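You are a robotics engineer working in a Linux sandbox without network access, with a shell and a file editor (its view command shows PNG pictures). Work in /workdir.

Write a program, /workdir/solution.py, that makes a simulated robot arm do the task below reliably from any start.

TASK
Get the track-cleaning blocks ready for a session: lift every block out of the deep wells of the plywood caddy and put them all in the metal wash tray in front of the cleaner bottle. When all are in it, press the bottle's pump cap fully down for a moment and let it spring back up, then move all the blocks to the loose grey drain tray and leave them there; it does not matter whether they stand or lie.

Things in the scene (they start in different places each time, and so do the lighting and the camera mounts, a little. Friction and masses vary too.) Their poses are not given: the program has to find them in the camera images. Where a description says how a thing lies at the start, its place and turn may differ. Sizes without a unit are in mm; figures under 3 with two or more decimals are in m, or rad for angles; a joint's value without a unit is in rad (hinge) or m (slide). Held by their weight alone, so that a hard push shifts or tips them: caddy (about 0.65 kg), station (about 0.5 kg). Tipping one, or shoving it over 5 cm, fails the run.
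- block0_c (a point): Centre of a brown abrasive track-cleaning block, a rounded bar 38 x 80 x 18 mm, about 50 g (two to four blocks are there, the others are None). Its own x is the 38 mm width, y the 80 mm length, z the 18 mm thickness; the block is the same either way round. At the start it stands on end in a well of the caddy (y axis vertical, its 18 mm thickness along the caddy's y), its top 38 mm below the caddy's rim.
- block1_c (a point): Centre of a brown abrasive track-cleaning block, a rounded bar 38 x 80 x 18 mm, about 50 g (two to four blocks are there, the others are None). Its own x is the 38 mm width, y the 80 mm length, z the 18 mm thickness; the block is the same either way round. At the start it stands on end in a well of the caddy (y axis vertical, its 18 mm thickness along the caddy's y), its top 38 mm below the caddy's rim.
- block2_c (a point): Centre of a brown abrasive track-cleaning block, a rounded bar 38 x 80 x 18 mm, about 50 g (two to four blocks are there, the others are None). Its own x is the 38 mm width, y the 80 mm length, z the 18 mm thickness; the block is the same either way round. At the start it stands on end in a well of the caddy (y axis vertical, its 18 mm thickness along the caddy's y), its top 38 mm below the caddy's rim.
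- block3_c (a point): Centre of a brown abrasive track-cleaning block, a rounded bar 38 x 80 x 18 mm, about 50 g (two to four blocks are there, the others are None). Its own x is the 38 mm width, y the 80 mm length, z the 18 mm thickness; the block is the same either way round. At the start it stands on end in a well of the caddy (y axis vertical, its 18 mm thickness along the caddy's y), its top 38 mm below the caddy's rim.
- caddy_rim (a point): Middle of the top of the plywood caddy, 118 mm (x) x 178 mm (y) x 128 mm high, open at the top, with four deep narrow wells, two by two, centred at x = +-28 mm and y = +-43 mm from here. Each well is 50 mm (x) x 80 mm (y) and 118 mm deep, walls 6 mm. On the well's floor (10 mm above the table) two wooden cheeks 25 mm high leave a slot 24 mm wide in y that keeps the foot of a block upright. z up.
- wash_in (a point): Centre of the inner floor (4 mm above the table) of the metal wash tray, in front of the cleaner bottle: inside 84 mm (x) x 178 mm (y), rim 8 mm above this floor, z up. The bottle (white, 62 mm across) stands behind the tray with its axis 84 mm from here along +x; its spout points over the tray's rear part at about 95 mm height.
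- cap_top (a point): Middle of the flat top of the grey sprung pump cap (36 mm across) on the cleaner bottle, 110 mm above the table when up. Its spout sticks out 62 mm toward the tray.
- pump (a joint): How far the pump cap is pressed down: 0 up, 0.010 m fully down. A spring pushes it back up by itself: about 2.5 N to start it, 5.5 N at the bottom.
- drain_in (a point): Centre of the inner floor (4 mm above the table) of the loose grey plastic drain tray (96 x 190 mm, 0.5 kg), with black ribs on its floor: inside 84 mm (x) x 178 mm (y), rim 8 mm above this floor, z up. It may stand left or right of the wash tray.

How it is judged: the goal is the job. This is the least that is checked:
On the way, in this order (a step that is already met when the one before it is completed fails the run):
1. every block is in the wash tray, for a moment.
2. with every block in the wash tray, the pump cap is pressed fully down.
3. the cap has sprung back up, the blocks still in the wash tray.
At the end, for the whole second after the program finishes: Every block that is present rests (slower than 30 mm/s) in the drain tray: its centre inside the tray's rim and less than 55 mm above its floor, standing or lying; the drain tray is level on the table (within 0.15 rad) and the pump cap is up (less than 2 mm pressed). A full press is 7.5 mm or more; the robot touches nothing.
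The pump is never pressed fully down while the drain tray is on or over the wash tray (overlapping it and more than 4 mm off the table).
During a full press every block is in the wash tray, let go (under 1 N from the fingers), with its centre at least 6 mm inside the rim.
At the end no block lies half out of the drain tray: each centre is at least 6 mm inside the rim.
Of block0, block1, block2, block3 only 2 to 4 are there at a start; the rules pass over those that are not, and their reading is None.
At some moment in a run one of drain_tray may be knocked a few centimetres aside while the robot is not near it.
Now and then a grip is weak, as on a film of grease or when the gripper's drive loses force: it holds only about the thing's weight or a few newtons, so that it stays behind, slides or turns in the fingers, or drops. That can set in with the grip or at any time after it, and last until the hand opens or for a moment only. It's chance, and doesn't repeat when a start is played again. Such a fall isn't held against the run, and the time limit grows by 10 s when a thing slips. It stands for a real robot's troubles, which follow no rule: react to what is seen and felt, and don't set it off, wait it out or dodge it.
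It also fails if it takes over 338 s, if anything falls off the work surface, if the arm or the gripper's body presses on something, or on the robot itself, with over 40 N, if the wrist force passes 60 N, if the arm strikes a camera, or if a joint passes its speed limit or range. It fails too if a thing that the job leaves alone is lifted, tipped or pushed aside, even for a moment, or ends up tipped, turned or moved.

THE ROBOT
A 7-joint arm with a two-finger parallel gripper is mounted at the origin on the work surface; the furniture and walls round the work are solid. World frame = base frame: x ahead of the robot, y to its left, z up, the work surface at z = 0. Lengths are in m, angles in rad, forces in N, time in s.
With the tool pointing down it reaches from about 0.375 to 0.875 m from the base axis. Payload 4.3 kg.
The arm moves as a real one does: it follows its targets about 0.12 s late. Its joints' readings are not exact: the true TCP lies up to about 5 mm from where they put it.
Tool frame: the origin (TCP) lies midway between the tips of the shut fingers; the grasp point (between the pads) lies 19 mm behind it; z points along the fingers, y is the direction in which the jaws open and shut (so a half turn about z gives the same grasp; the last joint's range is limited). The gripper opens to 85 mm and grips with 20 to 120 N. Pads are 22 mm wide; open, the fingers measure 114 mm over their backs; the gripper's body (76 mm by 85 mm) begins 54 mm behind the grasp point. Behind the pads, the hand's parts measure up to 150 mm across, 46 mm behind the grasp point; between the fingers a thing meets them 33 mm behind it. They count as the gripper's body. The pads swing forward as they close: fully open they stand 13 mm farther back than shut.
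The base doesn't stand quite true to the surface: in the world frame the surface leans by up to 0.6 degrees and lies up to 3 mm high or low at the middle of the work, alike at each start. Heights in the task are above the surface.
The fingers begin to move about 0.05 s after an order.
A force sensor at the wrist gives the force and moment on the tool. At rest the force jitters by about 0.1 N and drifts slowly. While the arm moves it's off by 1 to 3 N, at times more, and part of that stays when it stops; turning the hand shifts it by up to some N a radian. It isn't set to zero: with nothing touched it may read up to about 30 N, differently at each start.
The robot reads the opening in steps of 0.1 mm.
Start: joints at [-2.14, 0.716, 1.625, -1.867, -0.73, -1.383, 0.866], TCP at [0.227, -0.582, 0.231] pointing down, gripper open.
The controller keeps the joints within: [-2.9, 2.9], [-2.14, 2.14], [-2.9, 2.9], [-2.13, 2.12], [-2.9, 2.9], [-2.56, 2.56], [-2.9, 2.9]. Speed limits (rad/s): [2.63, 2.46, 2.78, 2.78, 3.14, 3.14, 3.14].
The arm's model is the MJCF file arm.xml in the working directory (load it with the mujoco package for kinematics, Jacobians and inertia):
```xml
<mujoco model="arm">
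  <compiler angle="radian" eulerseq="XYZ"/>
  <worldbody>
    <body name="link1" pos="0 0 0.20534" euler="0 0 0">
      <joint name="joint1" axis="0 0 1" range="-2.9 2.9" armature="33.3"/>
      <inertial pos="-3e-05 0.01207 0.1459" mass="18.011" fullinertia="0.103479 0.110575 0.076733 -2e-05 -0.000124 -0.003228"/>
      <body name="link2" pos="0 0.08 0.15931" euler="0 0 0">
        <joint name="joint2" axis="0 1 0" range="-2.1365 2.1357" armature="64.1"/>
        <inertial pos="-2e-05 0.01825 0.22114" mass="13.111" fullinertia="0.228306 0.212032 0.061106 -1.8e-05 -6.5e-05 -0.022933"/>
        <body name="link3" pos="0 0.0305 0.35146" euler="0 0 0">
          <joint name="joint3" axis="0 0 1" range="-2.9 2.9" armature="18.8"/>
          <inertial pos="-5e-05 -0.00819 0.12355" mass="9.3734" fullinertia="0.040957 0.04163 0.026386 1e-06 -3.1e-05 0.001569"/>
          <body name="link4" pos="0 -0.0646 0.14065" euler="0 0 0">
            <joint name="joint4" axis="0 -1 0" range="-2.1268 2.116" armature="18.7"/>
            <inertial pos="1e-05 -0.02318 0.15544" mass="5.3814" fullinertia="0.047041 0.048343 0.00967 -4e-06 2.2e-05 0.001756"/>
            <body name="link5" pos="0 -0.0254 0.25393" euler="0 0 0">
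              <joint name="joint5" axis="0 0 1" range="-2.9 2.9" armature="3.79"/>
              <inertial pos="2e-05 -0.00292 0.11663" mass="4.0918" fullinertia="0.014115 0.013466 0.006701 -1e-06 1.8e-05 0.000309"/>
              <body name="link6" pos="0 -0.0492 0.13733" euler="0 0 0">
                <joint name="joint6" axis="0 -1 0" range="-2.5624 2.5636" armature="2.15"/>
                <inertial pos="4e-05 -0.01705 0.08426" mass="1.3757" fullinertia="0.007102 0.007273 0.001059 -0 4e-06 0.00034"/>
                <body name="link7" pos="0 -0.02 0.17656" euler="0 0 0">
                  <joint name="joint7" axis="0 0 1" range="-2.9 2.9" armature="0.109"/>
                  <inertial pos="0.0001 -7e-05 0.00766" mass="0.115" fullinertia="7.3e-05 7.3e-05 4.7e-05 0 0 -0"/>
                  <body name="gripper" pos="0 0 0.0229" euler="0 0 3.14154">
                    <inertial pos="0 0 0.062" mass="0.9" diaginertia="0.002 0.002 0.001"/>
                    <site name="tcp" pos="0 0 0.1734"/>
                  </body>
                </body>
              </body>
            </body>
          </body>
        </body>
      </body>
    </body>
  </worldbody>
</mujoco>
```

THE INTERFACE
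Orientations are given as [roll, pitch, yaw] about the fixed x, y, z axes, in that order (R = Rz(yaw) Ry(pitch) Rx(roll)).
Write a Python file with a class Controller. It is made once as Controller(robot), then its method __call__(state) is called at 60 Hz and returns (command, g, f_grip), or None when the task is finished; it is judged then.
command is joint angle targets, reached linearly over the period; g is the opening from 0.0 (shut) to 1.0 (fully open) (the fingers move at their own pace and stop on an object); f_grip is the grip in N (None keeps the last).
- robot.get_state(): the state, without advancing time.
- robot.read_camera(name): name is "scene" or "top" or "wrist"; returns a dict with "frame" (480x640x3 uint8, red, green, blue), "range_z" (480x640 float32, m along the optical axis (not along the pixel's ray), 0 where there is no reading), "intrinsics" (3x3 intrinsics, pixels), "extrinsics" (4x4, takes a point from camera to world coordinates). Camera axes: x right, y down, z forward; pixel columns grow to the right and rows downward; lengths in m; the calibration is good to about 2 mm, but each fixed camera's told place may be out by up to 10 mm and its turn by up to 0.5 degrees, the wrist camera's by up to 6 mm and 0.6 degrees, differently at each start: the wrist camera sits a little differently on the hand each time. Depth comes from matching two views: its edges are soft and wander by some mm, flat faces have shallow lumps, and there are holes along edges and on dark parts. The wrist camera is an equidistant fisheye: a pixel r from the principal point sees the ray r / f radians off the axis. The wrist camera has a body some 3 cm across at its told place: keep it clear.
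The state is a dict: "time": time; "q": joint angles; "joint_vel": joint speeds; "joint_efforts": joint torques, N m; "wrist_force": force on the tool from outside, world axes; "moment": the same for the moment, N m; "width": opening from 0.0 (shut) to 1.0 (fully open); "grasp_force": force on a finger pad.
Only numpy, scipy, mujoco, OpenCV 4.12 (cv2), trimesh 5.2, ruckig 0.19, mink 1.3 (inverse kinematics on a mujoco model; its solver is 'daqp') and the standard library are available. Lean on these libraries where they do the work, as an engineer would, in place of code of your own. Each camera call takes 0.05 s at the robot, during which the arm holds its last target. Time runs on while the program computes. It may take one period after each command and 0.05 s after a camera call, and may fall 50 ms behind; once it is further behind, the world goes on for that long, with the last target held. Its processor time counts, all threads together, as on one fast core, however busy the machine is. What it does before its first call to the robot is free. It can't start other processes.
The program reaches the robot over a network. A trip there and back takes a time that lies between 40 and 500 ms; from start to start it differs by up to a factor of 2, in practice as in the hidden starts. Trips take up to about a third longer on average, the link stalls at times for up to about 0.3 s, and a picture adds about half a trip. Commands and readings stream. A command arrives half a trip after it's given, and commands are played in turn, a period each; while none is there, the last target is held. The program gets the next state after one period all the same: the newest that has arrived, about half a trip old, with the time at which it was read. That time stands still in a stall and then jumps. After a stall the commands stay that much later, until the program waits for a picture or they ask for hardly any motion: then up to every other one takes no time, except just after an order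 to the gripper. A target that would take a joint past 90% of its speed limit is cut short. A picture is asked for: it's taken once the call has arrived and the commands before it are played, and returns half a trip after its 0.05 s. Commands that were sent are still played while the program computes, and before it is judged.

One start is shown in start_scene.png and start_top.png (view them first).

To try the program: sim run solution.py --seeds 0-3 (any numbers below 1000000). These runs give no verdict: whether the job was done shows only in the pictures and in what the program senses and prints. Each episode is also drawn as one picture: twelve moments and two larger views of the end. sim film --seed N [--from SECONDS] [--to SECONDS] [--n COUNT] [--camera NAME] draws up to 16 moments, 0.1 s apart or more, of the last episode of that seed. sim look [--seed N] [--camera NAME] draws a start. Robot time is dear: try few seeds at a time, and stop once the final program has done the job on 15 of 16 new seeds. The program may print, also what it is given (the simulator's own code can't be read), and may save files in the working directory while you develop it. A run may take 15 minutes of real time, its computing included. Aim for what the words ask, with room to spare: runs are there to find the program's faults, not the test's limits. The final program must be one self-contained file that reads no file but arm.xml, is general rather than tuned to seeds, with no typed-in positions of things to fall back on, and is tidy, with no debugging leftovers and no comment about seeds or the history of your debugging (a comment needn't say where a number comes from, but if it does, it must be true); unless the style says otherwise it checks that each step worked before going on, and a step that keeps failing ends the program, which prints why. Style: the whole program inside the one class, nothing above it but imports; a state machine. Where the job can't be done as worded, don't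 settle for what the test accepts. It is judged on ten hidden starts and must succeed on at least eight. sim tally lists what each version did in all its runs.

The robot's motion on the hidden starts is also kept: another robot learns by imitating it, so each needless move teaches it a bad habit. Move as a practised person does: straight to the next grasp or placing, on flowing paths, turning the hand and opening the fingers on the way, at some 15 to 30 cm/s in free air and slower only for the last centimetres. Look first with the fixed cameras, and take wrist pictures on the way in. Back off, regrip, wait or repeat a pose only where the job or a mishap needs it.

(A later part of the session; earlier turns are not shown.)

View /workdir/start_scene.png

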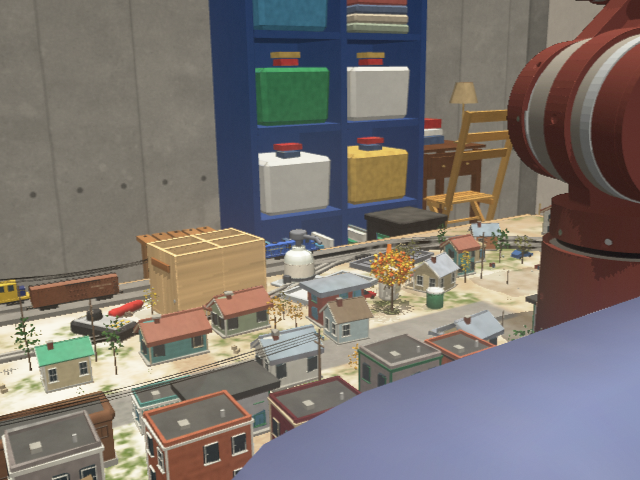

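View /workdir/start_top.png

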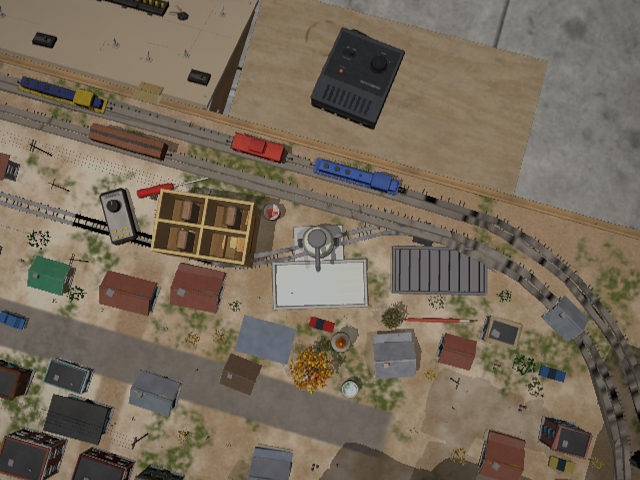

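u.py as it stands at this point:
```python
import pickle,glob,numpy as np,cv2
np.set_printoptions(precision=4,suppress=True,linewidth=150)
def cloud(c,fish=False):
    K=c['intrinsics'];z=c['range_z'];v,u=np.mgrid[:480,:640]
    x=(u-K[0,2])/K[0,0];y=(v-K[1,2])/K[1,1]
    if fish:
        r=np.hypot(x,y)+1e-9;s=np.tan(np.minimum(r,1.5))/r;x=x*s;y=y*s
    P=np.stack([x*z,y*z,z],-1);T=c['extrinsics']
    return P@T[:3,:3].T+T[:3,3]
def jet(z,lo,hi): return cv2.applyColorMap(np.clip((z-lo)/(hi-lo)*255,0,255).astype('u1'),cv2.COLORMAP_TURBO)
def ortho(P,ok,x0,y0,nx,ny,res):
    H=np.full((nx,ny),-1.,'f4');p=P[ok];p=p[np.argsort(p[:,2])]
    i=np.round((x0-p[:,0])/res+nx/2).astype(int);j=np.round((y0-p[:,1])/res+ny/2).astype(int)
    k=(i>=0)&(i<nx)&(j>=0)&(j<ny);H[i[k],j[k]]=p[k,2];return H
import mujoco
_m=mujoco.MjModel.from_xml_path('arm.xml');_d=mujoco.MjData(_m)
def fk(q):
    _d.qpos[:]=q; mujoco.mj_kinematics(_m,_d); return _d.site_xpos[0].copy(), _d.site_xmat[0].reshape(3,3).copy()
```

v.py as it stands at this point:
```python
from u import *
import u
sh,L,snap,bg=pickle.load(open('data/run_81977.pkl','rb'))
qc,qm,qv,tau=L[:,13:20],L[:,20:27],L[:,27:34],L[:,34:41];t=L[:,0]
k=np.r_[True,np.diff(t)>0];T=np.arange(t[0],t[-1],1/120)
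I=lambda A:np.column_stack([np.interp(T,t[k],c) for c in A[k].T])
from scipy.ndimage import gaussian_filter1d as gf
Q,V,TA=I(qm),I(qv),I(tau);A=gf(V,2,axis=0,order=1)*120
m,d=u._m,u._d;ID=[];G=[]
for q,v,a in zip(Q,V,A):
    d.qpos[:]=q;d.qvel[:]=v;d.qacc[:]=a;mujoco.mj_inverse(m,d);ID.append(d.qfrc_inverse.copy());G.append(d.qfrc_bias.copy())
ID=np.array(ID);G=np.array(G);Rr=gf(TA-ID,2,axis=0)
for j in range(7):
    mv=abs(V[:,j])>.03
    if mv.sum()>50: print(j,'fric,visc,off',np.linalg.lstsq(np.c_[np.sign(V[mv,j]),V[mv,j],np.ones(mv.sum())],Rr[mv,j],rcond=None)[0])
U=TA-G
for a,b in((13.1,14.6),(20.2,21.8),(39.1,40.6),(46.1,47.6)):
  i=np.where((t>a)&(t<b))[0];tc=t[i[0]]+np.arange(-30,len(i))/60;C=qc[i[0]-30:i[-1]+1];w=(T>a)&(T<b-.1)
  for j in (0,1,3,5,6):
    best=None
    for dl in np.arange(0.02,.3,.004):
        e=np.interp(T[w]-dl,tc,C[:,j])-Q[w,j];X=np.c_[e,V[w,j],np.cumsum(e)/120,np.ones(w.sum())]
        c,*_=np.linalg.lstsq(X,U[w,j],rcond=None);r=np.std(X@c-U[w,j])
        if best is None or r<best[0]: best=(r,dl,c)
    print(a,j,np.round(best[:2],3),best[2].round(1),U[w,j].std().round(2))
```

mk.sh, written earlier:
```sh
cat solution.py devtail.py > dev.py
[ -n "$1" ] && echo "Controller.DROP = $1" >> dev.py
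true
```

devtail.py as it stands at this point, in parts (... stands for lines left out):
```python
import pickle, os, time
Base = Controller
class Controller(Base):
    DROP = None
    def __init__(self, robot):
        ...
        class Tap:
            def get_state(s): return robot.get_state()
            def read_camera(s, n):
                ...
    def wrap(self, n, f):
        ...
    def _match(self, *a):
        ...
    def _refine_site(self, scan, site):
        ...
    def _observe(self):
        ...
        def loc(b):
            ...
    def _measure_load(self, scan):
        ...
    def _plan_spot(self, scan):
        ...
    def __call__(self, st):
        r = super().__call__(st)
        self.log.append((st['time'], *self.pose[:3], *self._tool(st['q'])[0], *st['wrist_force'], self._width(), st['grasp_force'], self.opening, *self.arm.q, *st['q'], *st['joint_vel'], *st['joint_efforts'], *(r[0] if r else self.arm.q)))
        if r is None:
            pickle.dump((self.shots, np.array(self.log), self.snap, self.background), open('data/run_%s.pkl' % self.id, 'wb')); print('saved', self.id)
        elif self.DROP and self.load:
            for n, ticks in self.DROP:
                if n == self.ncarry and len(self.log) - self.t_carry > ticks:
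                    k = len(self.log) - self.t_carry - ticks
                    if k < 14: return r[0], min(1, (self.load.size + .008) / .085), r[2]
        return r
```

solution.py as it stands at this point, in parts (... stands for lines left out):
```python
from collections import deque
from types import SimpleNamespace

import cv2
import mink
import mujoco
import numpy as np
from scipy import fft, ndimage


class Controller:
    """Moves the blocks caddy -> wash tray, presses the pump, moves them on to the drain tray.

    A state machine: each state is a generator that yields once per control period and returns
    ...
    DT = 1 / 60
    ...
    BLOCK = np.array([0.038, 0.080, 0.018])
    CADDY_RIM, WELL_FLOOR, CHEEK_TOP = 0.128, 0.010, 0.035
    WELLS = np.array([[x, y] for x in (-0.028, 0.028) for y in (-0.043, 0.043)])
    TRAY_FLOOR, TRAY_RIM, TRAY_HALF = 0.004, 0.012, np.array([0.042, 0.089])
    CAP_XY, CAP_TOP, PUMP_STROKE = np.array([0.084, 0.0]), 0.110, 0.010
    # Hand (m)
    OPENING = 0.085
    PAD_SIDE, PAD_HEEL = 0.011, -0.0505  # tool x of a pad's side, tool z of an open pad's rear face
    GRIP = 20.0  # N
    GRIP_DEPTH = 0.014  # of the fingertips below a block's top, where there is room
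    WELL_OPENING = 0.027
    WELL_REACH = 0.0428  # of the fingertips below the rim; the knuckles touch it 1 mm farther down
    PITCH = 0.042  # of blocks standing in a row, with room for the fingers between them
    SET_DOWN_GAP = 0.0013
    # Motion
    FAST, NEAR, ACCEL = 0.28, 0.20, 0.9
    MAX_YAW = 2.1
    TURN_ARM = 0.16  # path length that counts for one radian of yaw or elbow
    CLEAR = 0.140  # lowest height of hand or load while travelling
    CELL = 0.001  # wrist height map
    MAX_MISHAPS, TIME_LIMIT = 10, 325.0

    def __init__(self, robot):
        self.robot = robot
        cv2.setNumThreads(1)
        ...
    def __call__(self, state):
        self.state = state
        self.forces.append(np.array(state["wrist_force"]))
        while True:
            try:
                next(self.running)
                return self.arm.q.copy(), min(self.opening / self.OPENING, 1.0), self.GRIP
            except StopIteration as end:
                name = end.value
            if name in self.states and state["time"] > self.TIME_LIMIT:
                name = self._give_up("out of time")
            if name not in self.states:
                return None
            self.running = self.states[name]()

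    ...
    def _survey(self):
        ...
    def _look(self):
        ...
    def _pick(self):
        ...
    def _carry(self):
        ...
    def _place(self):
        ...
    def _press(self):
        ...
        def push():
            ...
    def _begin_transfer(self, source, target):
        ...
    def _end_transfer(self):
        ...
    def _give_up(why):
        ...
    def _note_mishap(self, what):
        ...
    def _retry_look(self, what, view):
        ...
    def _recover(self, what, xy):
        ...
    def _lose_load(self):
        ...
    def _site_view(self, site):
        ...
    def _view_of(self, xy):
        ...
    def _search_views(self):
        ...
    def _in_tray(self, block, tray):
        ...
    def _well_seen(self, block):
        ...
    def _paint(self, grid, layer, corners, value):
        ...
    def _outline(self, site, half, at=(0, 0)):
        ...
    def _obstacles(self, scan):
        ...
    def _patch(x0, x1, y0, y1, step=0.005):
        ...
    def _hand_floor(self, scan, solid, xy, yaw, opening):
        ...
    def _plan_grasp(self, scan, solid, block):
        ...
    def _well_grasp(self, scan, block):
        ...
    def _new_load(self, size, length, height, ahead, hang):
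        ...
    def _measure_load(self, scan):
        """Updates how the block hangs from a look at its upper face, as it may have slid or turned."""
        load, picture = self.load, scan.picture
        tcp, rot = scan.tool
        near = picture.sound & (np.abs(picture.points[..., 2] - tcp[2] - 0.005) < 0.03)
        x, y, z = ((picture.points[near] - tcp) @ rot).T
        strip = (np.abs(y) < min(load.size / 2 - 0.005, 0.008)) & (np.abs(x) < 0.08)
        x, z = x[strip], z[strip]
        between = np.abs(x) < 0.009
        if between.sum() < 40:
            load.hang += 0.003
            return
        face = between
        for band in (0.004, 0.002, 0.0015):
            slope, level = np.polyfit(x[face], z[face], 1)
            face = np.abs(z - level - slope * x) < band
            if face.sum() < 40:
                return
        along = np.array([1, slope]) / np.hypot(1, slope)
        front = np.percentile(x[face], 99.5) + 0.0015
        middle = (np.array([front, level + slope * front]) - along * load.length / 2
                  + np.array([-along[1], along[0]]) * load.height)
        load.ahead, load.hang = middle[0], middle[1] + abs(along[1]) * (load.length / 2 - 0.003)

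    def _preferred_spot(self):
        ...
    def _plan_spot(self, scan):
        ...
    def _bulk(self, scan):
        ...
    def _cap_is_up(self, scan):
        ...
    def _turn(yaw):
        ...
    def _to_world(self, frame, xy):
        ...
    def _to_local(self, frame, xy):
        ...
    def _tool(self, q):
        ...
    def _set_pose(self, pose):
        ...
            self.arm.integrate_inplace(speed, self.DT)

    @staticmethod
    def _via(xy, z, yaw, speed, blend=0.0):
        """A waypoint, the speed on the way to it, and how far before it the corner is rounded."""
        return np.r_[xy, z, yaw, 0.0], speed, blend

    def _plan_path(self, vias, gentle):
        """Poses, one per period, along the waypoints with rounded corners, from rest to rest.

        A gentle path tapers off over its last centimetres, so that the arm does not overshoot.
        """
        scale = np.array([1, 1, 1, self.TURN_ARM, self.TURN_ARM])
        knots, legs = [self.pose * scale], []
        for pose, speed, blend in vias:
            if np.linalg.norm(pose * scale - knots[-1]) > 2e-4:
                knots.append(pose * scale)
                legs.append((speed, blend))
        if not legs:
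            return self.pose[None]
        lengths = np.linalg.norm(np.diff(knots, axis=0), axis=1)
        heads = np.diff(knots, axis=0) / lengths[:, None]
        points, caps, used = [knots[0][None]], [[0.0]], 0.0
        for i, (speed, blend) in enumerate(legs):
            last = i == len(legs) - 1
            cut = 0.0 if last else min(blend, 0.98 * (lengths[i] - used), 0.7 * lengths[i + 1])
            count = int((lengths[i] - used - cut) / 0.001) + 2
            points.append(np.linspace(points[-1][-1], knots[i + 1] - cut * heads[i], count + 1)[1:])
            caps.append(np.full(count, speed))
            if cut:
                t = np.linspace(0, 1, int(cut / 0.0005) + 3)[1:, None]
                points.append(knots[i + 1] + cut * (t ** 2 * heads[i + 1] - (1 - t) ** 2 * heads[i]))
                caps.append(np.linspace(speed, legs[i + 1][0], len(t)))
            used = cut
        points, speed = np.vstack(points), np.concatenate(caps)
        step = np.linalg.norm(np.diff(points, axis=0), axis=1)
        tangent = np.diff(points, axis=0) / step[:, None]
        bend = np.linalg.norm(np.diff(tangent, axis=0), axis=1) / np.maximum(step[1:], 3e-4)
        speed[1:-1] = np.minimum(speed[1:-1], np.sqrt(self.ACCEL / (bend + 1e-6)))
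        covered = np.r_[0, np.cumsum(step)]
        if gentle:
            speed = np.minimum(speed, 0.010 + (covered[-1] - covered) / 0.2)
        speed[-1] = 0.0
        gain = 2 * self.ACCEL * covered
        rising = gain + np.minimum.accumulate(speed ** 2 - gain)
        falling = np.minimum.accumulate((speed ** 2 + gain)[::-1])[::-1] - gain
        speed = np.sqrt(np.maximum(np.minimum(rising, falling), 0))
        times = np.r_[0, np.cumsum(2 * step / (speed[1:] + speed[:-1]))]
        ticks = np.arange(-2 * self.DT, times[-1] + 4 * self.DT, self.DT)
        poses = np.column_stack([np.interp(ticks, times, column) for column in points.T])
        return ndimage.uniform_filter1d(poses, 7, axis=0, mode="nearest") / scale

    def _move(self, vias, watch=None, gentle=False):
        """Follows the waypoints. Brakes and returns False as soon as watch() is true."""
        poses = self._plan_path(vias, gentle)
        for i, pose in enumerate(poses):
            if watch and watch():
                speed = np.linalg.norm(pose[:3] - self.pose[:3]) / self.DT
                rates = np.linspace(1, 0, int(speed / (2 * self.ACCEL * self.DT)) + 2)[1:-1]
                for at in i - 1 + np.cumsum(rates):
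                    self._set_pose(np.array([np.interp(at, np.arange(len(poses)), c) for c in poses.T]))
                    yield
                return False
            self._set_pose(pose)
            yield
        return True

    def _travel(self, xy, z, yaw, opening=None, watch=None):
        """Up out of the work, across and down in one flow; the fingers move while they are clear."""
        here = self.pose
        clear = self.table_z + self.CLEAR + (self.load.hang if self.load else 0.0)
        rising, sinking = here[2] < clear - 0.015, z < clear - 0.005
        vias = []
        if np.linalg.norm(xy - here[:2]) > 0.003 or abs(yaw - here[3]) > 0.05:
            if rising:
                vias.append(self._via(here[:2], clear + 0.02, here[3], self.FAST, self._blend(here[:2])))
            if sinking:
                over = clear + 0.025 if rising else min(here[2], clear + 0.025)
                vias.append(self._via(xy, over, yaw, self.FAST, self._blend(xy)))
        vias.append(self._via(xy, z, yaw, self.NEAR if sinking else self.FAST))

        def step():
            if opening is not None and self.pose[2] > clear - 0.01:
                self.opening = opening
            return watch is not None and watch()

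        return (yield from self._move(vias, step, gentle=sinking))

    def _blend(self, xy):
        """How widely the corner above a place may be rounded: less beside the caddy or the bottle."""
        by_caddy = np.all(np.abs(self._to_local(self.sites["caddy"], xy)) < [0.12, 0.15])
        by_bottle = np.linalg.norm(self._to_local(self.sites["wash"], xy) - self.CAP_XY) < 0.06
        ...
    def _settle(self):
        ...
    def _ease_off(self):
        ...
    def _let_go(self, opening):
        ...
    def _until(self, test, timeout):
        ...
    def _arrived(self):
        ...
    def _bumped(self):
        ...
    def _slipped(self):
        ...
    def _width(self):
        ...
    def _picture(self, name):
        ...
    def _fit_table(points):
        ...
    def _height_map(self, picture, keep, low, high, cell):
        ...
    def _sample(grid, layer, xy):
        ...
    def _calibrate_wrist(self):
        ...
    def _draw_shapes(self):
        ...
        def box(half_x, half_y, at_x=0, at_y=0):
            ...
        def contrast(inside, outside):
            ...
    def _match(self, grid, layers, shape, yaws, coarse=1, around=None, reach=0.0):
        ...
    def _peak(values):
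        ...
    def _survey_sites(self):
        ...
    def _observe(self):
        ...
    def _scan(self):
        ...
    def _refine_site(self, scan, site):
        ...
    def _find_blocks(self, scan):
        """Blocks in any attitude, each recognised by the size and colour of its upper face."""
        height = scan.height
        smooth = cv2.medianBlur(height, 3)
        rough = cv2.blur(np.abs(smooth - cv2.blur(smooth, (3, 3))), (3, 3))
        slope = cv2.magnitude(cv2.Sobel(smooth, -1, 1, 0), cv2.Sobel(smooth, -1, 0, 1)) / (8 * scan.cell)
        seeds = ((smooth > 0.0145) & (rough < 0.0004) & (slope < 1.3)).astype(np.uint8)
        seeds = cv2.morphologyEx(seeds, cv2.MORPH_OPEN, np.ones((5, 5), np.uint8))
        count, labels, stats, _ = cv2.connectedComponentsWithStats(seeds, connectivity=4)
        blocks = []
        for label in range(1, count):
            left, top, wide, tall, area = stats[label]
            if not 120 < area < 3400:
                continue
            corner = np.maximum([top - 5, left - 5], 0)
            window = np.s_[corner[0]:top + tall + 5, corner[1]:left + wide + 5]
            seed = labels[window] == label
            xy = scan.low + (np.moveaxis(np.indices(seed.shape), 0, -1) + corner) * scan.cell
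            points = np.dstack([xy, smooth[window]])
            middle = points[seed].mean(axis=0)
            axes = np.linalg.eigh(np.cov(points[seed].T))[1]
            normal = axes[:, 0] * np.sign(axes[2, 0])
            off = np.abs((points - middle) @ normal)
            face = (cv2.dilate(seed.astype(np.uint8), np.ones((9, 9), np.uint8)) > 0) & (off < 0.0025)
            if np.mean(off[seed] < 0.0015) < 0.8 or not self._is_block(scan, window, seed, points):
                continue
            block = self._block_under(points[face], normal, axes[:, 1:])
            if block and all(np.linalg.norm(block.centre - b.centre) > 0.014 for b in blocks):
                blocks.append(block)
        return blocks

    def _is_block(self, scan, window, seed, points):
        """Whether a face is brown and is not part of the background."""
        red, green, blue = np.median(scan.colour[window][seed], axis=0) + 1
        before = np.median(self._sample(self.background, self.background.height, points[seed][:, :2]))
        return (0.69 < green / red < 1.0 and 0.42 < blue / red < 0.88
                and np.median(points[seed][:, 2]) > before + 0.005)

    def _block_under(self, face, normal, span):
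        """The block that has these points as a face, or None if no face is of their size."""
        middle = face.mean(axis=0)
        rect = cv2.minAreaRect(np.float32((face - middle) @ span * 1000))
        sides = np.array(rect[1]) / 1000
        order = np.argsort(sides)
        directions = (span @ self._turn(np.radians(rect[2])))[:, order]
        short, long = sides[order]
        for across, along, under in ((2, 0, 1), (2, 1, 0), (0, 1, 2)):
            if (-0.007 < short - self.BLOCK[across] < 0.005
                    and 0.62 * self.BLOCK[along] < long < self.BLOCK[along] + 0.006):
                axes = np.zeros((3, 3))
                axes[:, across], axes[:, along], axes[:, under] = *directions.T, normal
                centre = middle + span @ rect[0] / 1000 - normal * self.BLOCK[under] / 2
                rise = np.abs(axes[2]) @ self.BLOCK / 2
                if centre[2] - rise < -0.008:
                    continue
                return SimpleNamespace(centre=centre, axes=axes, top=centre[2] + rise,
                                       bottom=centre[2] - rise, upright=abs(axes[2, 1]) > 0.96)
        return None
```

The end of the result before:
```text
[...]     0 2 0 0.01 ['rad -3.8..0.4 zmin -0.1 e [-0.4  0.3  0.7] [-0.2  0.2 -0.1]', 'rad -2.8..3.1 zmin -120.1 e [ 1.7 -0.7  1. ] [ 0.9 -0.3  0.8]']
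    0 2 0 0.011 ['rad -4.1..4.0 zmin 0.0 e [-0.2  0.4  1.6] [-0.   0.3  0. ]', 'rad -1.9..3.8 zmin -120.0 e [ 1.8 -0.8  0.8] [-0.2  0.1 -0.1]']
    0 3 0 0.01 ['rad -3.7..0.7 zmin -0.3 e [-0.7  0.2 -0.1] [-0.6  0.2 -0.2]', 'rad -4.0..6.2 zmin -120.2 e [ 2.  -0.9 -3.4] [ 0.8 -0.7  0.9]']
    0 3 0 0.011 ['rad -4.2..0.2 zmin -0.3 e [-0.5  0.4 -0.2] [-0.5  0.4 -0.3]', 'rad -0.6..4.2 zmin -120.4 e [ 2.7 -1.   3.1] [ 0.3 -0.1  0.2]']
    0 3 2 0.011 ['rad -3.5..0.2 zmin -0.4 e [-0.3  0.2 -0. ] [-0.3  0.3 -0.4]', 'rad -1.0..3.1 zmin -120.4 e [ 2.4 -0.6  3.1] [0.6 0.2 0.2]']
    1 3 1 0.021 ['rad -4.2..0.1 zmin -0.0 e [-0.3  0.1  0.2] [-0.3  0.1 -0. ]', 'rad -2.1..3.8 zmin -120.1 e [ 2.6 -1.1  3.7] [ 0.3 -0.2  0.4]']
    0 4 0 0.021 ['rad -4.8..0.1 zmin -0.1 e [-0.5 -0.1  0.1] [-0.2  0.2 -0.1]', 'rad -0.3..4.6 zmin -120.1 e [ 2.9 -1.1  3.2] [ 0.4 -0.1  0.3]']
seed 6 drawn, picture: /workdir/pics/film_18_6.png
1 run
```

```bash
cd /workdir; python - <<'E'
s=open('solution.py').read()
def rep(a,b):
    global s
    assert s.count(a)==1,a
    s=s.replace(a,b)
rep('''    MAX_YAW = 2.1
''','''    MAX_YAW = 2.1
    STICTION = np.array([0, 0, 0, 0.0022, 0, 0.0005, 0])  # lead (rad) for joints that stick when they reverse
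''')
rep('''        while True:
            try:
                next(self.running)
                return self.arm.q.copy(), min(self.opening / self.OPENING, 1.0), self.GRIP
''','''        before = self.arm.q.copy()
        while True:
            try:
                next(self.running)
                lead = self.STICTION * np.tanh((self.arm.q - before) / self.DT / 0.012)
                return self.arm.q + lead, self.opening / self.OPENING, self.GRIP
''')
rep('''    def _plan_path(self, vias, gentle):''','''    def _plan_path(self, vias, soft_start, soft_end):''')
rep('''        A gentle path tapers off over its last centimetres, so that the arm does not overshoot.
''','''        A soft start or end tapers the speed over some centimetres, so that the arm keeps to the line.
''')
rep('''        if gentle:
''','''        if soft_start:
            speed = np.minimum(speed, 0.025 + covered / 0.14)
        if soft_end:
''')
rep("watch=None, gentle=False)","watch=None, soft_start=False, soft_end=False)")
rep("self._plan_path(vias, gentle)","self._plan_path(vias, soft_start, soft_end)")
rep("self._move(vias, step, gentle=sinking)","self._move(vias, step, rising, sinking)")
open('solution.py','w').write(s)
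E
cat > rp.py <<'E'
from u import *
import solution,sys
class R:
    def get_state(s): return dict(q=s.q,time=0)
    def read_camera(s,n): return s.c
def load(id):
    sh,L,snap,bg=pickle.load(open('data/run_%s.pkl'%id,'rb'))
    r=R();r.q=L[0,20:27];C=solution.Controller(r);r.c=sh[0][2];C._calibrate_wrist();C.background=bg
    for b in snap:
        d=pickle.loads(b);r.c=sh[d['i']][2]
        for k in('pose','load','placed','total','table_z','sites'): setattr(C,k,d[k])
        C.target,C.source=C.sites[d['tn']],C.sites[d['sn']]
        sc=C._scan();sc.blocks=C._find_blocks(sc)
        yield sh[d['i']][1],C,sc
def pic(C,sc,hi=.1):
    im=jet(sc.height,-.005,hi)
    signs=np.array(np.meshgrid(*[(-1,1)]*3)).reshape(3,-1).T
    for b in sc.blocks:
        c=b.centre+(signs*C.BLOCK/2)@b.axes.T;p=((c[:,:2]-sc.low)/sc.cell)[:,::-1]
        cv2.polylines(im,[cv2.convexHull(np.int32(np.rint(p)))],True,(255,255,255),1)
    return np.vstack([sc.picture.colour[...,::-1],cv2.resize(im[::-1,::-1],(640,468))])
if __name__=='__main__':
    ts=[float(x) for x in sys.argv[2:]];ims=[]
    for t,C,sc in load(sys.argv[1]):
        if any(abs(t-x)<.6 for x in ts):
            im=pic(C,sc);cv2.putText(im,'%.1f'%t,(5,20),0,.7,(0,0,255),2);ims.append(im)
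    while len(ims)%3: ims.append(0*ims[0])
    cv2.imwrite('a.png',np.vstack([np.hstack(ims[i:i+3]) for i in range(0,len(ims),3)]))
E
cat > v.py <<'E'
from rp import *
for t,C,sc in load(81977):
    if C.load:
        tcp,rot=sc.tool;P=sc.picture;x,y,z=((P.points[P.sound]-tcp)@rot).T
        m=(abs(y)<.004)&(abs(x)<.009)&(abs(z)<.03);sl,lv=np.polyfit(x[m],z[m],1)
        m=(abs(y)<.004)&(abs(x)<.04)&(z>.01)&(z<.055);s2,l2=np.polyfit(z[m],x[m],1)
        C._measure_load(sc);print(t,'top slope %.3f level %.1f front slope %.3f x0 %.1f'%(sl,lv*1e3,s2,l2*1e3),C.load)
    else: print(t,[(round(np.arctan2(b.axes[1,0],b.axes[0,0])%np.pi,2),round(abs(b.axes[2,1]),4)) for b in sc.blocks],C.sites['wash'].yaw)
E
python v.py; python rp.py 81977 25.5 29.7 33.8
```

View /workdir/a.png

```text
4.1583 [(np.float64(2.9), np.float64(0.9997)), (np.float64(2.92), np.float64(0.9998)), (np.float64(2.9), np.float64(0.9999))] 0.13171659708023045
8.3083 top slope -0.030 level -2.8 front slope 0.029 x0 21.0 namespace(size=np.float64(0.018), length=np.float64(0.038), height=np.float64(0.08), ahead=np.float64(0.003420013514120243), hang=np.float64(0.07727869538082408), upright=np.True_)
15.2 top slope 0.018 level -3.9 front slope -0.013 x0 18.0 namespace(size=np.float64(0.018), length=np.float64(0.038), height=np.float64(0.08), ahead=np.float64(-0.0024381571437324875), hang=np.float64(0.07665083137885806), upright=np.True_)
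22.4417 top slope 0.024 level -3.0 front slope -0.020 x0 19.8 namespace(size=np.float64(0.018), length=np.float64(0.038), height=np.float64(0.08), ahead=np.float64(-0.0011921553650229306), hang=np.float64(0.07760199214899323), upright=np.True_)
25.55 [(np.float64(0.11), np.float64(1.0)), (np.float64(0.17), np.float64(0.9998)), (np.float64(0.15), np.float64(0.9992))] 0.13902609229087814
29.7 [(np.float64(0.14), np.float64(0.9969)), (np.float64(0.19), np.float64(1.0)), (np.float64(0.22), np.float64(1.0))] 0.14756716609001147
33.8167 top slope 0.002 level -9.3 front slope 0.002 x0 18.0 namespace(size=np.float64(0.018), length=np.float64(0.038), height=np.float64(0.08), ahead=np.float64(-0.0016070949515468364), hang=np.float64(0.07112334636959153), upright=np.True_)
41.0833 top slope 0.016 level -13.1 front slope -0.012 x0 17.5 namespace(size=np.float64(0.018), length=np.float64(0.038), height=np.float64(0.08), ahead=np.float64(-0.002908291217761427), hang=np.float64(0.06754263404658253), upright=np.True_)
48.1417 top slope 0.018 level -12.6 front slope -0.022 x0 17.9 namespace(size=np.float64(0.018), length=np.float64(0.038), height=np.float64(0.08), ahead=np.float64(-0.0030946238230384767), hang=np.float64(0.06806155754150056), upright=np.True_)
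50.9917 [(np.float64(0.15), np.float64(0.9997)), (np.float64(0.14), np.float64(0.9996)), (np.float64(0.14), np.float64(0.9993))] 0.14756716609001147
```

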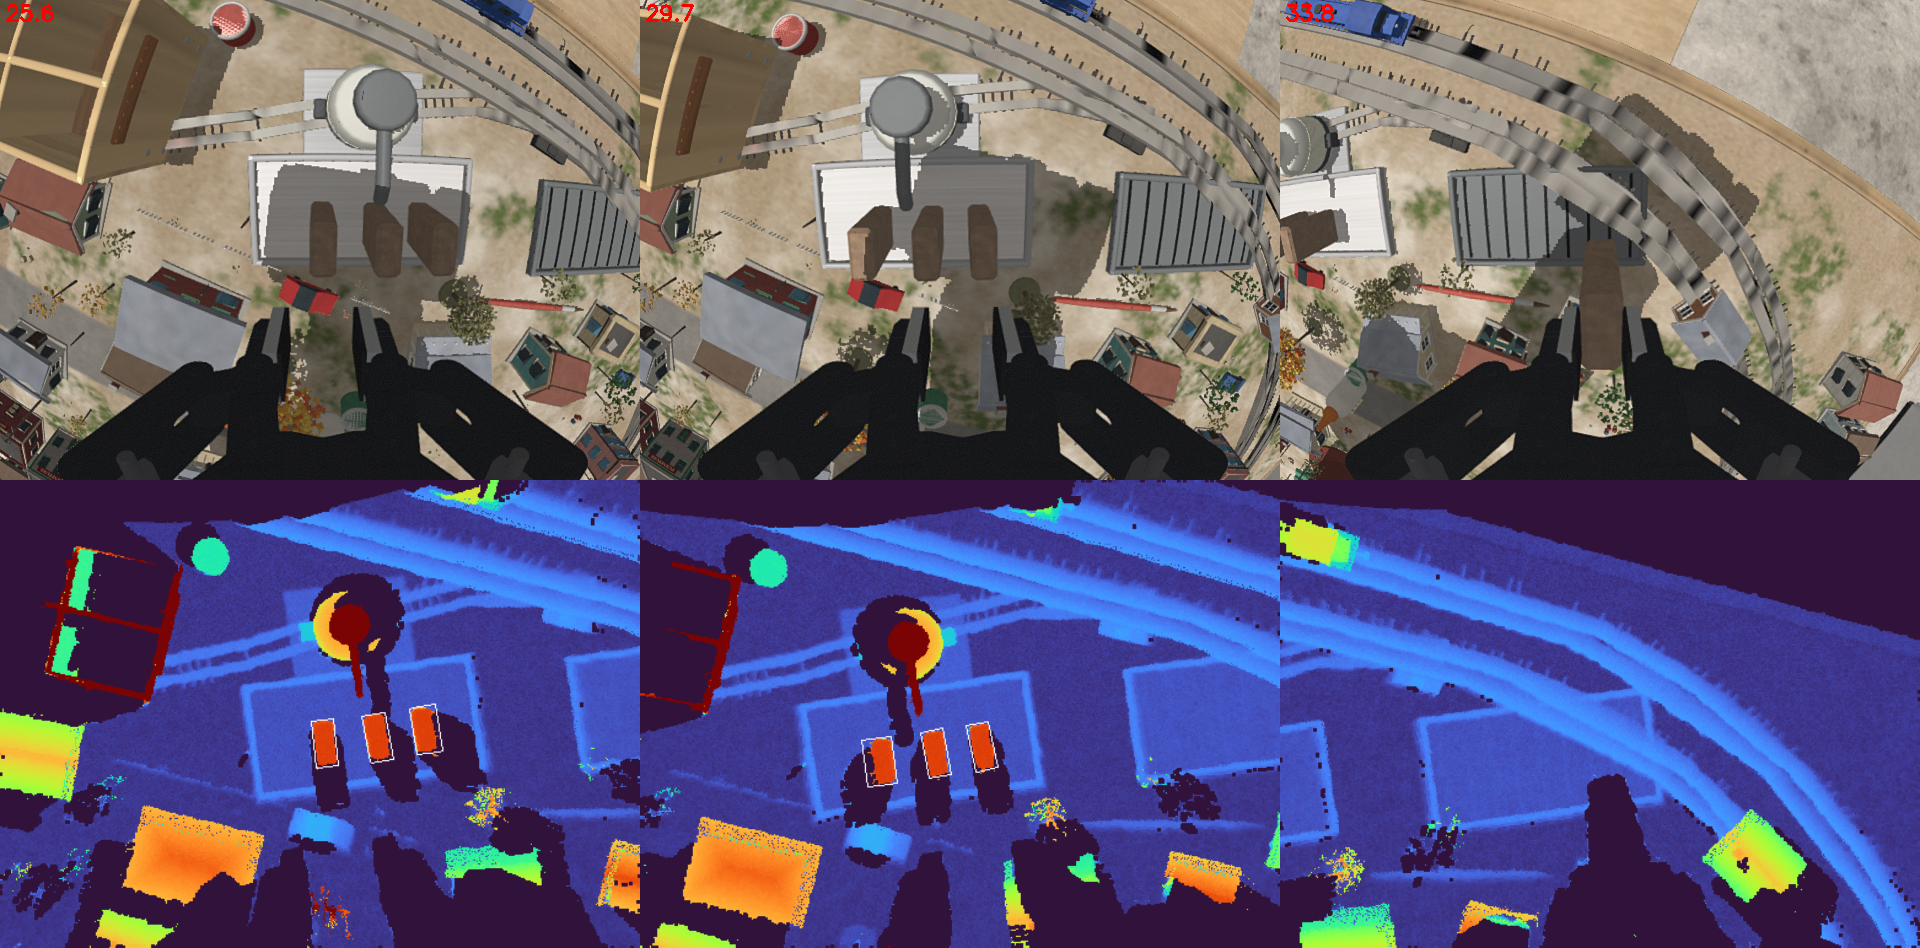

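```bash
cd /workdir; python - <<'E'
s=open('solution.py').read()
def rep(a,b):
    global s
    assert s.count(a)==1,a
    s=s.replace(a,b)
rep("WELL_REACH = 0.0428  # of the fingertips below the rim; the knuckles touch it 1 mm farther down","WELL_REACH = 0.0433  # of the fingertips below the rim; the knuckles touch it at about 44 mm")
a=s.index("    def _block_under");
s=s[:a]+'''    def _block_under(self, face, normal):
        """The block that has these points as a face, or None if no face is of their size."""
        if normal[2] > 0.995:  # a small face tells its tilt poorly
            normal = np.array([0.0, 0.0, 1.0])
        middle = face.mean(axis=0)
        span = linalg.null_space(normal[None])
        flat = (face - middle) @ span
        rect = cv2.minAreaRect(np.float32(flat * 1000))
        turn = self._turn(np.radians(rect[2]))
        spread, principal = np.linalg.eigh(np.cov(flat.T))
        if spread[1] > 2.5 * spread[0] and np.abs(principal[:, 0] @ turn).max() > 0.99:
            turn = principal  # steadier than the bounding box, where the two agree
        low, high = (flat @ turn).min(axis=0), (flat @ turn).max(axis=0)
        order = np.argsort(high - low)
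        short, long = (high - low)[order]
        for across, along, under in ((2, 0, 1), (2, 1, 0), (0, 1, 2)):
            if (-0.007 < short - self.BLOCK[across] < 0.005
                    and 0.62 * self.BLOCK[along] < long < self.BLOCK[along] + 0.006):
                axes = np.zeros((3, 3))
                axes[:, across], axes[:, along], axes[:, under] = *(span @ turn)[:, order].T, normal
                centre = middle + span @ turn @ (low + high) / 2 - normal * self.BLOCK[under] / 2
                rise = np.abs(axes[2]) @ self.BLOCK / 2
                if centre[2] - rise > -0.008:
                    return SimpleNamespace(centre=centre, axes=axes, top=centre[2] + rise,
                                           bottom=centre[2] - rise, upright=abs(axes[2, 1]) > 0.96)
        return None
'''
rep("self._block_under(points[face], normal, axes[:, 1:])","self._block_under(points[face], normal)")
rep('''            axes = np.linalg.eigh(np.cov(points[seed].T))[1]
            normal = axes[:, 0] * np.sign(axes[2, 0])
''','''            normal = np.linalg.eigh(np.cov(points[seed].T))[1][:, 0]
            normal *= np.sign(normal[2])
''')
rep("import fft, ndimage","import fft, linalg, ndimage")
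rep("99.5) + 0.0015","99.5) + 0.0025")
open('solution.py','w').write(s)
E
python v.py | grep -v slope; sh mk.sh; sim run dev.py --seeds 4-7 | grep -v drawn
```

```text
4.1583 [(np.float64(2.91), np.float64(1.0)), (np.float64(2.88), np.float64(1.0)), (np.float64(2.9), np.float64(1.0))] 0.13171659708023045
25.55 [(np.float64(0.12), np.float64(1.0)), (np.float64(0.17), np.float64(1.0)), (np.float64(0.17), np.float64(1.0))] 0.13902609229087814
29.7 [(np.float64(0.15), np.float64(1.0)), (np.float64(0.15), np.float64(1.0)), (np.float64(0.19), np.float64(1.0))] 0.14756716609001147
50.9917 [(np.float64(0.16), np.float64(1.0)), (np.float64(0.14), np.float64(1.0)), (np.float64(0.16), np.float64(1.0))] 0.14756716609001147
seed 4: ran (66.59 s, 0.17 s of it while the program computed)
  peaks (forces smoothed over 0.04 s; joint_speed as a share of its limit): {'wrist_N': 13.81, 'joint_speed': 0.53}
  printed:
       0.0 look  4.2s [caddy 0.71 d[ 4. -3.] 0.01] 0/4 c(-28,-42,t90) c(-29,43,t90) c(31,-42,t90) c(29,42,t90) -> pick
       4.2 pick  2.1s Fz+2 Fxy5 w17.5 gf6 err[-0.1  0.1  0.1]  hang75.3 op27 yaw-0.12
       6.3 carry 2.1s Fz+1 Fxy5 w16.9 gf23 err[ 1.  15.5  0.4] 
       8.4 place 2.0s Fz+3 Fxy4 w19.5 gf0 err[0.  0.5 0.3] [wash 0.60 d[-2.  2.] 0.01] 0/4  hang75.5 ahead1.9 spot[-11. -68.] gap1.2
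      10.3 pick  2.9s Fz+3 Fxy3 w17.5 gf6 err[-0.3 -0.2  0. ]  hang75.3 op27 yaw-0.12
      13.2 carry 2.0s Fz+0 Fxy5 w16.9 gf23 err[ 3.9 12.   1.4] 
      15.3 place 2.0s Fz+1 Fxy3 w20.5 gf0 err[0.2 0.1 0.3] [wash 0.53 d[-0. -0.] 0.00] 1/4 w(-11,-67,t84) hang75.4 ahead0.5 spot[-11. -26.] gap1.4
      17.3 pick  3.1s Fz+2 Fxy3 w17.5 gf6 err[-0.   0.2  0.2]  hang74.8 op27 yaw-0.12
      20.4 carry 2.1s Fz+1 Fxy4 w16.9 gf23 err[-0.2 11.6  0.4] 
      22.5 place 1.9s Fz+2 Fxy2 w22.9 gf0 err[0.1 0.4 0.2] [wash 0.47 d[ 0. -0.] 0.00] 2/4 w(-11,-66,t84) w(-10,-25,t84) hang75.5 ahead0.9 spot[-11.  16.] gap1.5
      24.4 pick  3.1s Fz+3 Fxy3 w17.5 gf6 err[0.3 0.2 0.3]  hang75.2 op27 yaw-0.12
      27.5 carry 2.0s Fz+2 Fxy4 w16.9 gf23 err[11.6 24.3  2. ] 
      29.5 place 2.0s Fz+2 Fxy4 w21.7 gf0 err[0.2 0.2 0.3] [wash 0.41 d[ 0. -0.] -0.00] 3/4 w(-10,-66,t84) w(-10,-25,t84) w(-9,17,t84) hang76.1 ahead0.3 spot[-11.  58.] gap1.6
    32.5 s: all 4 blocks are in the wash tray
      31.6 look  0.9s [wash 0.42 d[ 0. -0.] 0.00] 4/4 w(-10,-67,t84) w(-10,-25,t84) w(-10,17,t84) w(-10,58,t84) -> press
      32.5 press 2.7s Fz+8 Fxy3 w-0.0 gf3 err[0.3 0.1 0.7] 
      35.2 look  1.2s [wash 0.40 d[-1. -0.] -0.00] 0/4 w(-11,-67,t84) w(-11,-26,t84) w(-10,16,t84) w(-11,57,t84) -> pick
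      36.4 pick  1.9s Fz+1 Fxy4 w20.9 gf0 err[-0.7  0.2 -0.4]  hang66.0 op28 yaw-0.07
      38.3 carry 2.0s Fz+1 Fxy4 w17.3 gf23 err[ 0.2 28.   5.5] 
      40.4 place 2.1s Fz+1 Fxy3 w22.0 gf0 err[ 0.1 -0.1  0.2] [drain 0.41 d[5. 1.] 0.01] 0/4  hang66.0 ahead-0.1 spot[  0. -68.] gap1.0
      42.5 pick  3.1s Fz+2 Fxy5 w19.7 gf0 err[ 0.1 -0.1  0.3]  hang66.0 op28 yaw-0.01
      45.6 carry 2.0s Fz+1 Fxy4 w17.3 gf22 err[-5.4 40.4  3.6] 
      47.6 place 2.1s Fz+3 Fxy3 w22.0 gf0 err[0.1 0.3 0.2] [drain 0.34 d[-0. -0.] -0.00] 1/4 d(1,-67,t84) hang67.0 ahead-0.8 spot[ -0. -26.] gap1.2
      49.7 pick  3.1s Fz+2 Fxy3 w18.4 gf0 err[0.  0.1 0.3]  hang66.0 op28 yaw-0.05
      52.8 carry 2.0s Fz+1 Fxy3 w17.3 gf22 err[-2.2 12.4  2.7] 
      54.9 place 2.0s Fz+1 Fxy3 w20.9 gf0 err[-0.1 -0.1  0.2] [drain 0.31 d[-0.  0.] 0.00] 2/4 d(2,-67,t84) d(0,-25,t84) hang67.0 ahead-0.9 spot[-0. 16.] gap1.4
      56.9 pick  3.2s Fz+2 Fxy4 w18.4 gf0 err[ 0.1 -0.   0.3]  hang66.0 op28 yaw-0.04
      60.0 carry 2.0s Fz+0 Fxy5 w17.6 gf14 err[-2.1 10.9  3.3] 
      62.1 place 2.0s Fz+3 Fxy3 w21.0 gf0 err[0.1 0.1 0.2] [drain 0.28 d[-0. -0.] 0.00] 3/4 d(2,-67,t84) d(1,-25,t84) d(1,16,t84) hang67.3 ahead-1.1 spot[ 0. 58.] gap1.5
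    65.0 s: all 4 blocks are in the drain tray
      64.0 look  1.0s [drain 0.28 d[ 0. -0.] 0.00] 4/4 d(2,-66,t84) d(0,-24,t84) d(1,17,t84) d(1,59,t84) -> done
    saved 50559
seed 5: stopped at 50.20 s: the force at the wrist passed 60 N (50.2 s, 0.09 s of it while the program computed)
  peaks (forces smoothed over 0.04 s; joint_speed as a share of its limit): {'wrist_N': 73.86, 'joint_speed': 0.39}
  printed:
       0.0 look  2.8s [caddy 0.71 d[1. 2.] 0.00] 0/3 c(-32,43,t90) c(-28,-42,t90) c(30,42,t90) -> pick
       2.8 pick  1.8s Fz+2 Fxy5 w18.7 gf0 err[-0.3  0.1  0.2]  hang74.9 op27 yaw-0.05
       4.6 carry 2.1s Fz+1 Fxy4 w17.1 gf23 err[-3.  -6.5  2.3] 
       6.8 place 1.9s Fz+2 Fxy2 w21.7 gf0 err[ 0.2 -0.1  0.2] [wash 0.61 d[-4. -2.] -0.01] 0/3  hang74.9 ahead-0.6 spot[-11.  51.] gap1.4
       8.7 pick  3.1s Fz+2 Fxy3 w18.7 gf0 err[-0.1 -0.4  0.3]  hang75.3 op27 yaw-0.05
      11.7 carry 2.0s Fz+1 Fxy3 w16.9 gf23 err[ -1.4 -11.9   0.6] 
      13.7 place 1.9s Fz+2 Fxy2 w22.9 gf0 err[ 0.1 -0.8  0.3] [wash 0.58 d[0. 1.] -0.00] 1/3 w(-10,51,t84) hang75.5 ahead-2.3 spot[-11.   9.] gap1.4
      15.6 pick  3.1s Fz+9 Fxy3 w17.5 gf6 err[0.6 0.4 0.4]  hang75.3 op27 yaw-0.05
      18.7 carry 2.1s Fz+0 Fxy3 w16.9 gf23 err[-4.2 -8.6 -0.3] 
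      20.9 place 1.9s Fz+2 Fxy3 w22.9 gf0 err[ 0.  -0.1  0.2] [wash 0.48 d[0. 0.] 0.00] 2/3 w(-10,50,t84) w(-9,9,t84) hang75.2 ahead1.4 spot[-11. -33.] gap1.5
    23.6 s: all 3 blocks are in the wash tray
      22.7 look  0.8s [wash 0.50 d[ 0. -0.] 0.00] 3/3 w(-10,-33,t84) w(-9,9,t84) w(-10,50,t84) -> press
      23.6 press 2.3s Fz+7 Fxy4 w-0.0 gf3 err[0.2 0.  0.9] 
      25.9 look  1.2s [wash 0.52 d[-1.  2.] -0.04] 0/3 w(-10,-32,t84) w(-9,10,t84) w(-10,51,t84) -> pick
      27.0 pick  1.8s Fz+4 Fxy3 w19.7 gf0 err[ 0.3 -0.2  0.3]  hang66.0 op28 yaw-0.07
    29.5 s: the block slipped from the fingers
      28.8 carry 0.7s Fz+0 Fxy2 w0.0 gf0 err[ -2.3  -0.4 -36.5] 
      29.5 look  0.6s [wash 0.52 d[-0. -0.] -0.00] 0/3 w(-10,-32,t84) w(-9,10,t84) w(-12,51,t84) -> pick
      30.1 pick  1.9s Fz+2 Fxy4 w18.4 gf0 err[ 0.3 -0.2  0.3]  hang66.0 op28 yaw-0.05
      32.0 carry 2.0s Fz+2 Fxy6 w17.3 gf21 err[ -6.8 -23.3   4.3] 
      33.9 place 2.3s Fz+1 Fxy3 w20.9 gf0 err[0.2 0.1 0.3] [drain 0.71 d[ 50. -17.] 0.04] 0/3  hang66.3 ahead-0.7 spot[ 0. 51.] gap1.0
      36.2 pick  3.3s Fz+3 Fxy4 w19.7 gf0 err[0.2 0.4 0.2]  hang66.0 op28 yaw-0.06
      39.5 carry 2.1s Fz+0 Fxy3 w17.2 gf27 err[ -2.6 -10.5   3.3] 
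      41.6 place 1.9s Fz+3 Fxy4 w21.8 gf0 err[-0.4  0.9  0.2] [drain 0.59 d[0. 1.] 0.00] 0/3  hang68.2 ahead0.5 spot[-6. 11.] gap1.3
      43.5 pick  3.1s Fz+2 Fxy3 w18.4 gf0 err[ 0.4 -0.2  0.4]  hang66.0 op28 yaw-0.07
      46.6 carry 2.2s Fz+1 Fxy3 w17.3 gf23 err[ -8.1 -13.6   1.3] 
seed 6: ran (40.74 s, 0.16 s of it while the program computed)
  peaks (forces smoothed over 0.04 s; joint_speed as a share of its limit): {'wrist_N': 23.41, 'joint_speed': 0.45}
  printed:
       0.0 look  4.1s [caddy 0.70 d[-2.  3.] 0.00] 0/2 c(-28,-42,t90) c(22,-43,t90) -> pick
       4.1 pick  2.1s Fz+4 Fxy4 w17.5 gf7 err[-0.2 -0.1  0.2]  hang75.1 op27 yaw-0.19
       6.2 carry 1.9s Fz+3 Fxy4 w17.1 gf23 err[ 0.8 11.6 -0.1] 
       8.1 place 2.0s Fz+3 Fxy4 w21.7 gf0 err[0.  0.6 0.3] [wash 0.65 d[-3.  3.] -0.01] 0/2 c(23,-43,t90) hang75.1 ahead2.8 spot[-11. -34.] gap1.4
      10.1 pick  2.9s Fz+3 Fxy4 w18.7 gf0 err[-0.1 -0.3  0.1]  hang74.7 op27 yaw-0.19
      13.0 carry 1.8s Fz+3 Fxy4 w17.1 gf23 err[17.4 24.1  4.1] 
      14.9 place 2.3s Fz+2 Fxy3 w22.9 gf0 err[0.4 0.1 0.3] [wash 0.63 d[-0. -1.] -0.00] 1/2 w(-11,-32,t84) hang74.5 ahead-0.6 spot[-11.   8.] gap1.5
    18.0 s: all 2 blocks are in the wash tray
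      17.2 look  0.8s [wash 0.63 d[ 0. -0.] 0.00] 2/2 w(-10,-32,t84) w(-10,8,t84) -> press
      18.0 press 2.5s Fz+5 Fxy3 w0.0 gf3 err[ 0.1 -0.2  1.1] 
      20.6 look  1.2s [wash 0.62 d[-0. -0.] -0.00] 0/2 w(-10,-33,t84) w(-10,8,t84) -> pick
      21.7 pick  1.8s Fz+0 Fxy3 w18.4 gf0 err[ 0.4 -0.   0.3]  hang66.0 op28 yaw-0.20
      23.6 carry 2.1s Fz+1 Fxy4 w17.3 gf22 err[-1.1 16.1  3. ] 
      25.6 place 2.2s Fz+2 Fxy4 w20.9 gf0 err[-0.  -0.   0.3] [drain 0.48 d[-4. 47.] 0.01] 0/2  hang66.8 ahead-1.5 spot[ -0. -34.] gap1.0
      27.8 pick  3.0s Fz+3 Fxy3 w18.4 gf0 err[ 0.4 -0.2  0.3]  hang66.0 op28 yaw-0.19
    31.6 s: the block slipped from the fingers
      30.8 carry 0.8s Fz+1 Fxy3 w0.0 gf0 err[ -4.    4.7 -69.7] 
      31.6 look  0.5s [wash 0.69 d[-0. -0.] 0.00] 1/2 w(-12,8,t84) d(-2,-31,t84) -> pick
      32.2 pick  2.1s Fz+4 Fxy2 w19.7 gf0 err[0.3 0.  0.3]  hang66.0 op28 yaw-0.20
      34.2 carry 1.9s Fz+3 Fxy4 w17.3 gf23 err[-1.4 16.1  3.4] 
      36.1 place 2.2s Fz+3 Fxy2 w22.0 gf0 err[-0.  -0.   0.3] [drain 0.47 d[-1. -1.] -0.00] 1/2 d(1,-33,t84) hang66.3 ahead-0.6 spot[0. 8.] gap1.3
    39.2 s: all 2 blocks are in the drain tray
      38.3 look  0.9s [drain 0.50 d[ 0. -0.] 0.00] 2/2 d(1,-33,t84) d(0,8,t84) -> done
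    saved 95853
seed 7: ran (67.8 s, 0.14 s of it while the program computed)
  peaks (forces smoothed over 0.04 s; joint_speed as a share of its limit): {'wrist_N': 17.66, 'joint_speed': 0.4}
  printed:
       0.0 look  2.7s [caddy 0.70 d[-6.  2.] 0.00] 0/4 c(-31,-42,t90) c(-29,42,t90) c(31,-42,t90) c(28,42,t90) -> pick
       2.7 pick  2.0s Fz+4 Fxy4 w17.5 gf7 err[-0.1 -0.1  0.2]  hang75.0 op27 yaw-0.08
       4.7 carry 2.2s Fz+4 Fxy3 w17.1 gf22 err[-3.1 -6.7  2.1] 
       6.9 place 1.9s Fz+2 Fxy2 w20.7 gf0 err[ 0.1 -0.5  0.3] [wash 0.59 d[-2. -1.] 0.01] 0/4  hang75.1 ahead3.0 spot[-11.  68.] gap1.3
       8.8 pick  3.1s Fz+3 Fxy3 w17.5 gf6 err[0.2 0.5 0.1]  hang75.1 op27 yaw-0.08
      11.9 carry 2.1s Fz+0 Fxy4 w17.1 gf23 err[  1.8 -25.7   1.4] 
      14.0 place 1.9s Fz+5 Fxy2 w21.7 gf0 err[-0.3 -0.5 -0.1] [wash 0.52 d[-0.  1.] 0.00] 1/4 w(-10,67,t84) hang74.9 ahead-0.5 spot[-11.  26.] gap1.4
      15.9 pick  3.1s Fz+2 Fxy3 w17.5 gf6 err[ 0.2 -0.   0.3]  hang74.9 op27 yaw-0.08
      19.1 carry 2.2s Fz+1 Fxy3 w17.1 gf23 err[-3.8 -6.6 -0.5] 
      21.3 place 2.1s Fz+4 Fxy3 w21.7 gf0 err[ 0.3 -0.3  0.3] [wash 0.47 d[-0.  0.] -0.00] 2/4 w(-11,25,t84) w(-10,68,t84) hang74.8 ahead0.6 spot[-11. -16.] gap1.6
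      23.3 pick  3.0s Fz+5 Fxy3 w18.7 gf0 err[0.1 0.3 0.3]  hang75.2 op27 yaw-0.08
      26.3 carry 2.1s Fz+0 Fxy5 w16.9 gf23 err[  0.9 -20.3   0.9] 
      28.4 place 1.9s Fz+3 Fxy4 w21.7 gf0 err[-0.1 -0.2  0.2] [wash 0.42 d[-0.  1.] 0.00] 3/4 w(-10,-17,t84) w(-11,24,t84) w(-10,67,t84) hang74.9 ahead-0.5 spot[-11. -58.] gap1.6
    31.3 s: all 4 blocks are in the wash tray
      30.3 look  0.9s [wash 0.43 d[ 0. -0.] -0.00] 4/4 w(-10,-59,t84) w(-10,-16,t84) w(-10,24,t84) w(-9,67,t84) -> press
      31.3 press 2.2s Fz+5 Fxy3 w0.0 gf3 err[ 0.  -0.   0.8] 
      33.5 look  1.2s [wash 0.38 d[ 1. -0.] 0.01] 0/4 w(-11,-58,t84) w(-10,-16,t84) w(-11,26,t84) w(-9,68,t84) -> pick
      34.6 pick  1.8s Fz+2 Fxy4 w18.4 gf0 err[0.3 0.1 0.2]  hang66.0 op28 yaw-0.10
      36.5 carry 1.9s Fz+3 Fxy4 w17.3 gf22 err[ -4.1 -20.2   4.2] 
      38.4 place 2.1s Fz+1 Fxy4 w22.0 gf0 err[-0.2  0.4  0.4] [drain 0.47 d[-47.  10.] -0.01] 0/4  hang66.5 ahead-1.2 spot[-0. 68.] gap1.1
      40.5 pick  3.2s Fz+3 Fxy3 w18.4 gf0 err[-0.1 -0.2  0.2]  hang66.0 op28 yaw-0.10
    44.6 s: the block slipped from the fingers
      43.8 carry 0.9s Fz+4 Fxy2 w0.1 gf0 err[ -4.5  -9.9 -86.6] 
      44.6 look  0.5s [wash 0.47 d[-0. -0.] -0.00] 1/4 w(-11,-57,t84) w(-10,-15,t84) w(-14,25,t84) -> pick
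      45.1 pick  2.1s Fz+3 Fxy3 w18.4 gf0 err[0.2 0.2 0.3]  hang66.0 op28 yaw-0.12
      47.2 carry 2.0s Fz+1 Fxy4 w17.3 gf22 err[ -2.2 -15.4   3.1] 
      49.2 place 1.9s Fz+3 Fxy5 w22.0 gf0 err[ 0.3 -0.4  0.3] [drain 0.44 d[0. 1.] -0.00] 1/4 d(-0,67,t84) hang66.2 ahead-1.3 spot[-0. 26.] gap1.2
      51.1 pick  3.0s Fz+5 Fxy4 w18.4 gf0 err[0.1 0.1 0.3]  hang66.0 op28 yaw-0.11
      54.1 carry 2.0s Fz+0 Fxy4 w17.3 gf23 err[ -6.3 -25.7   3.4] 
      56.2 place 2.1s Fz+1 Fxy3 w20.9 gf0 err[-0.1 -0.   0.1] [drain 0.43 d[-0.  0.] 0.01] 2/4 d(0,67,t84) d(2,24,t84) hang66.1 ahead-1.2 spot[  0. -16.] gap1.3
      58.3 pick  3.1s Fz+4 Fxy4 w19.7 gf0 err[-0.7  0.  -0.5]  hang66.0 op28 yaw-0.08
      61.4 carry 2.1s Fz+1 Fxy4 w17.3 gf23 err[ -3.5 -11.6   3.4] 
      63.5 place 1.9s Fz+2 Fxy3 w20.9 gf0 err[ 0.2 -0.3  0.3] [drain 0.43 d[-0.  0.] -0.00] 3/4 d(1,67,t84) d(2,24,t84) d(1,-18,t84) hang65.3 ahead0.2 spot[ -0. -58.] gap1.4
    66.3 s: all 4 blocks are in the drain tray
      65.4 look  1.0s [drain 0.43 d[1. 0.] -0.00] 4/4 d(-1,66,t84) d(1,24,t84) d(1,-17,t84) d(-0,-59,t84) -> done
    saved 26395
4 run
```

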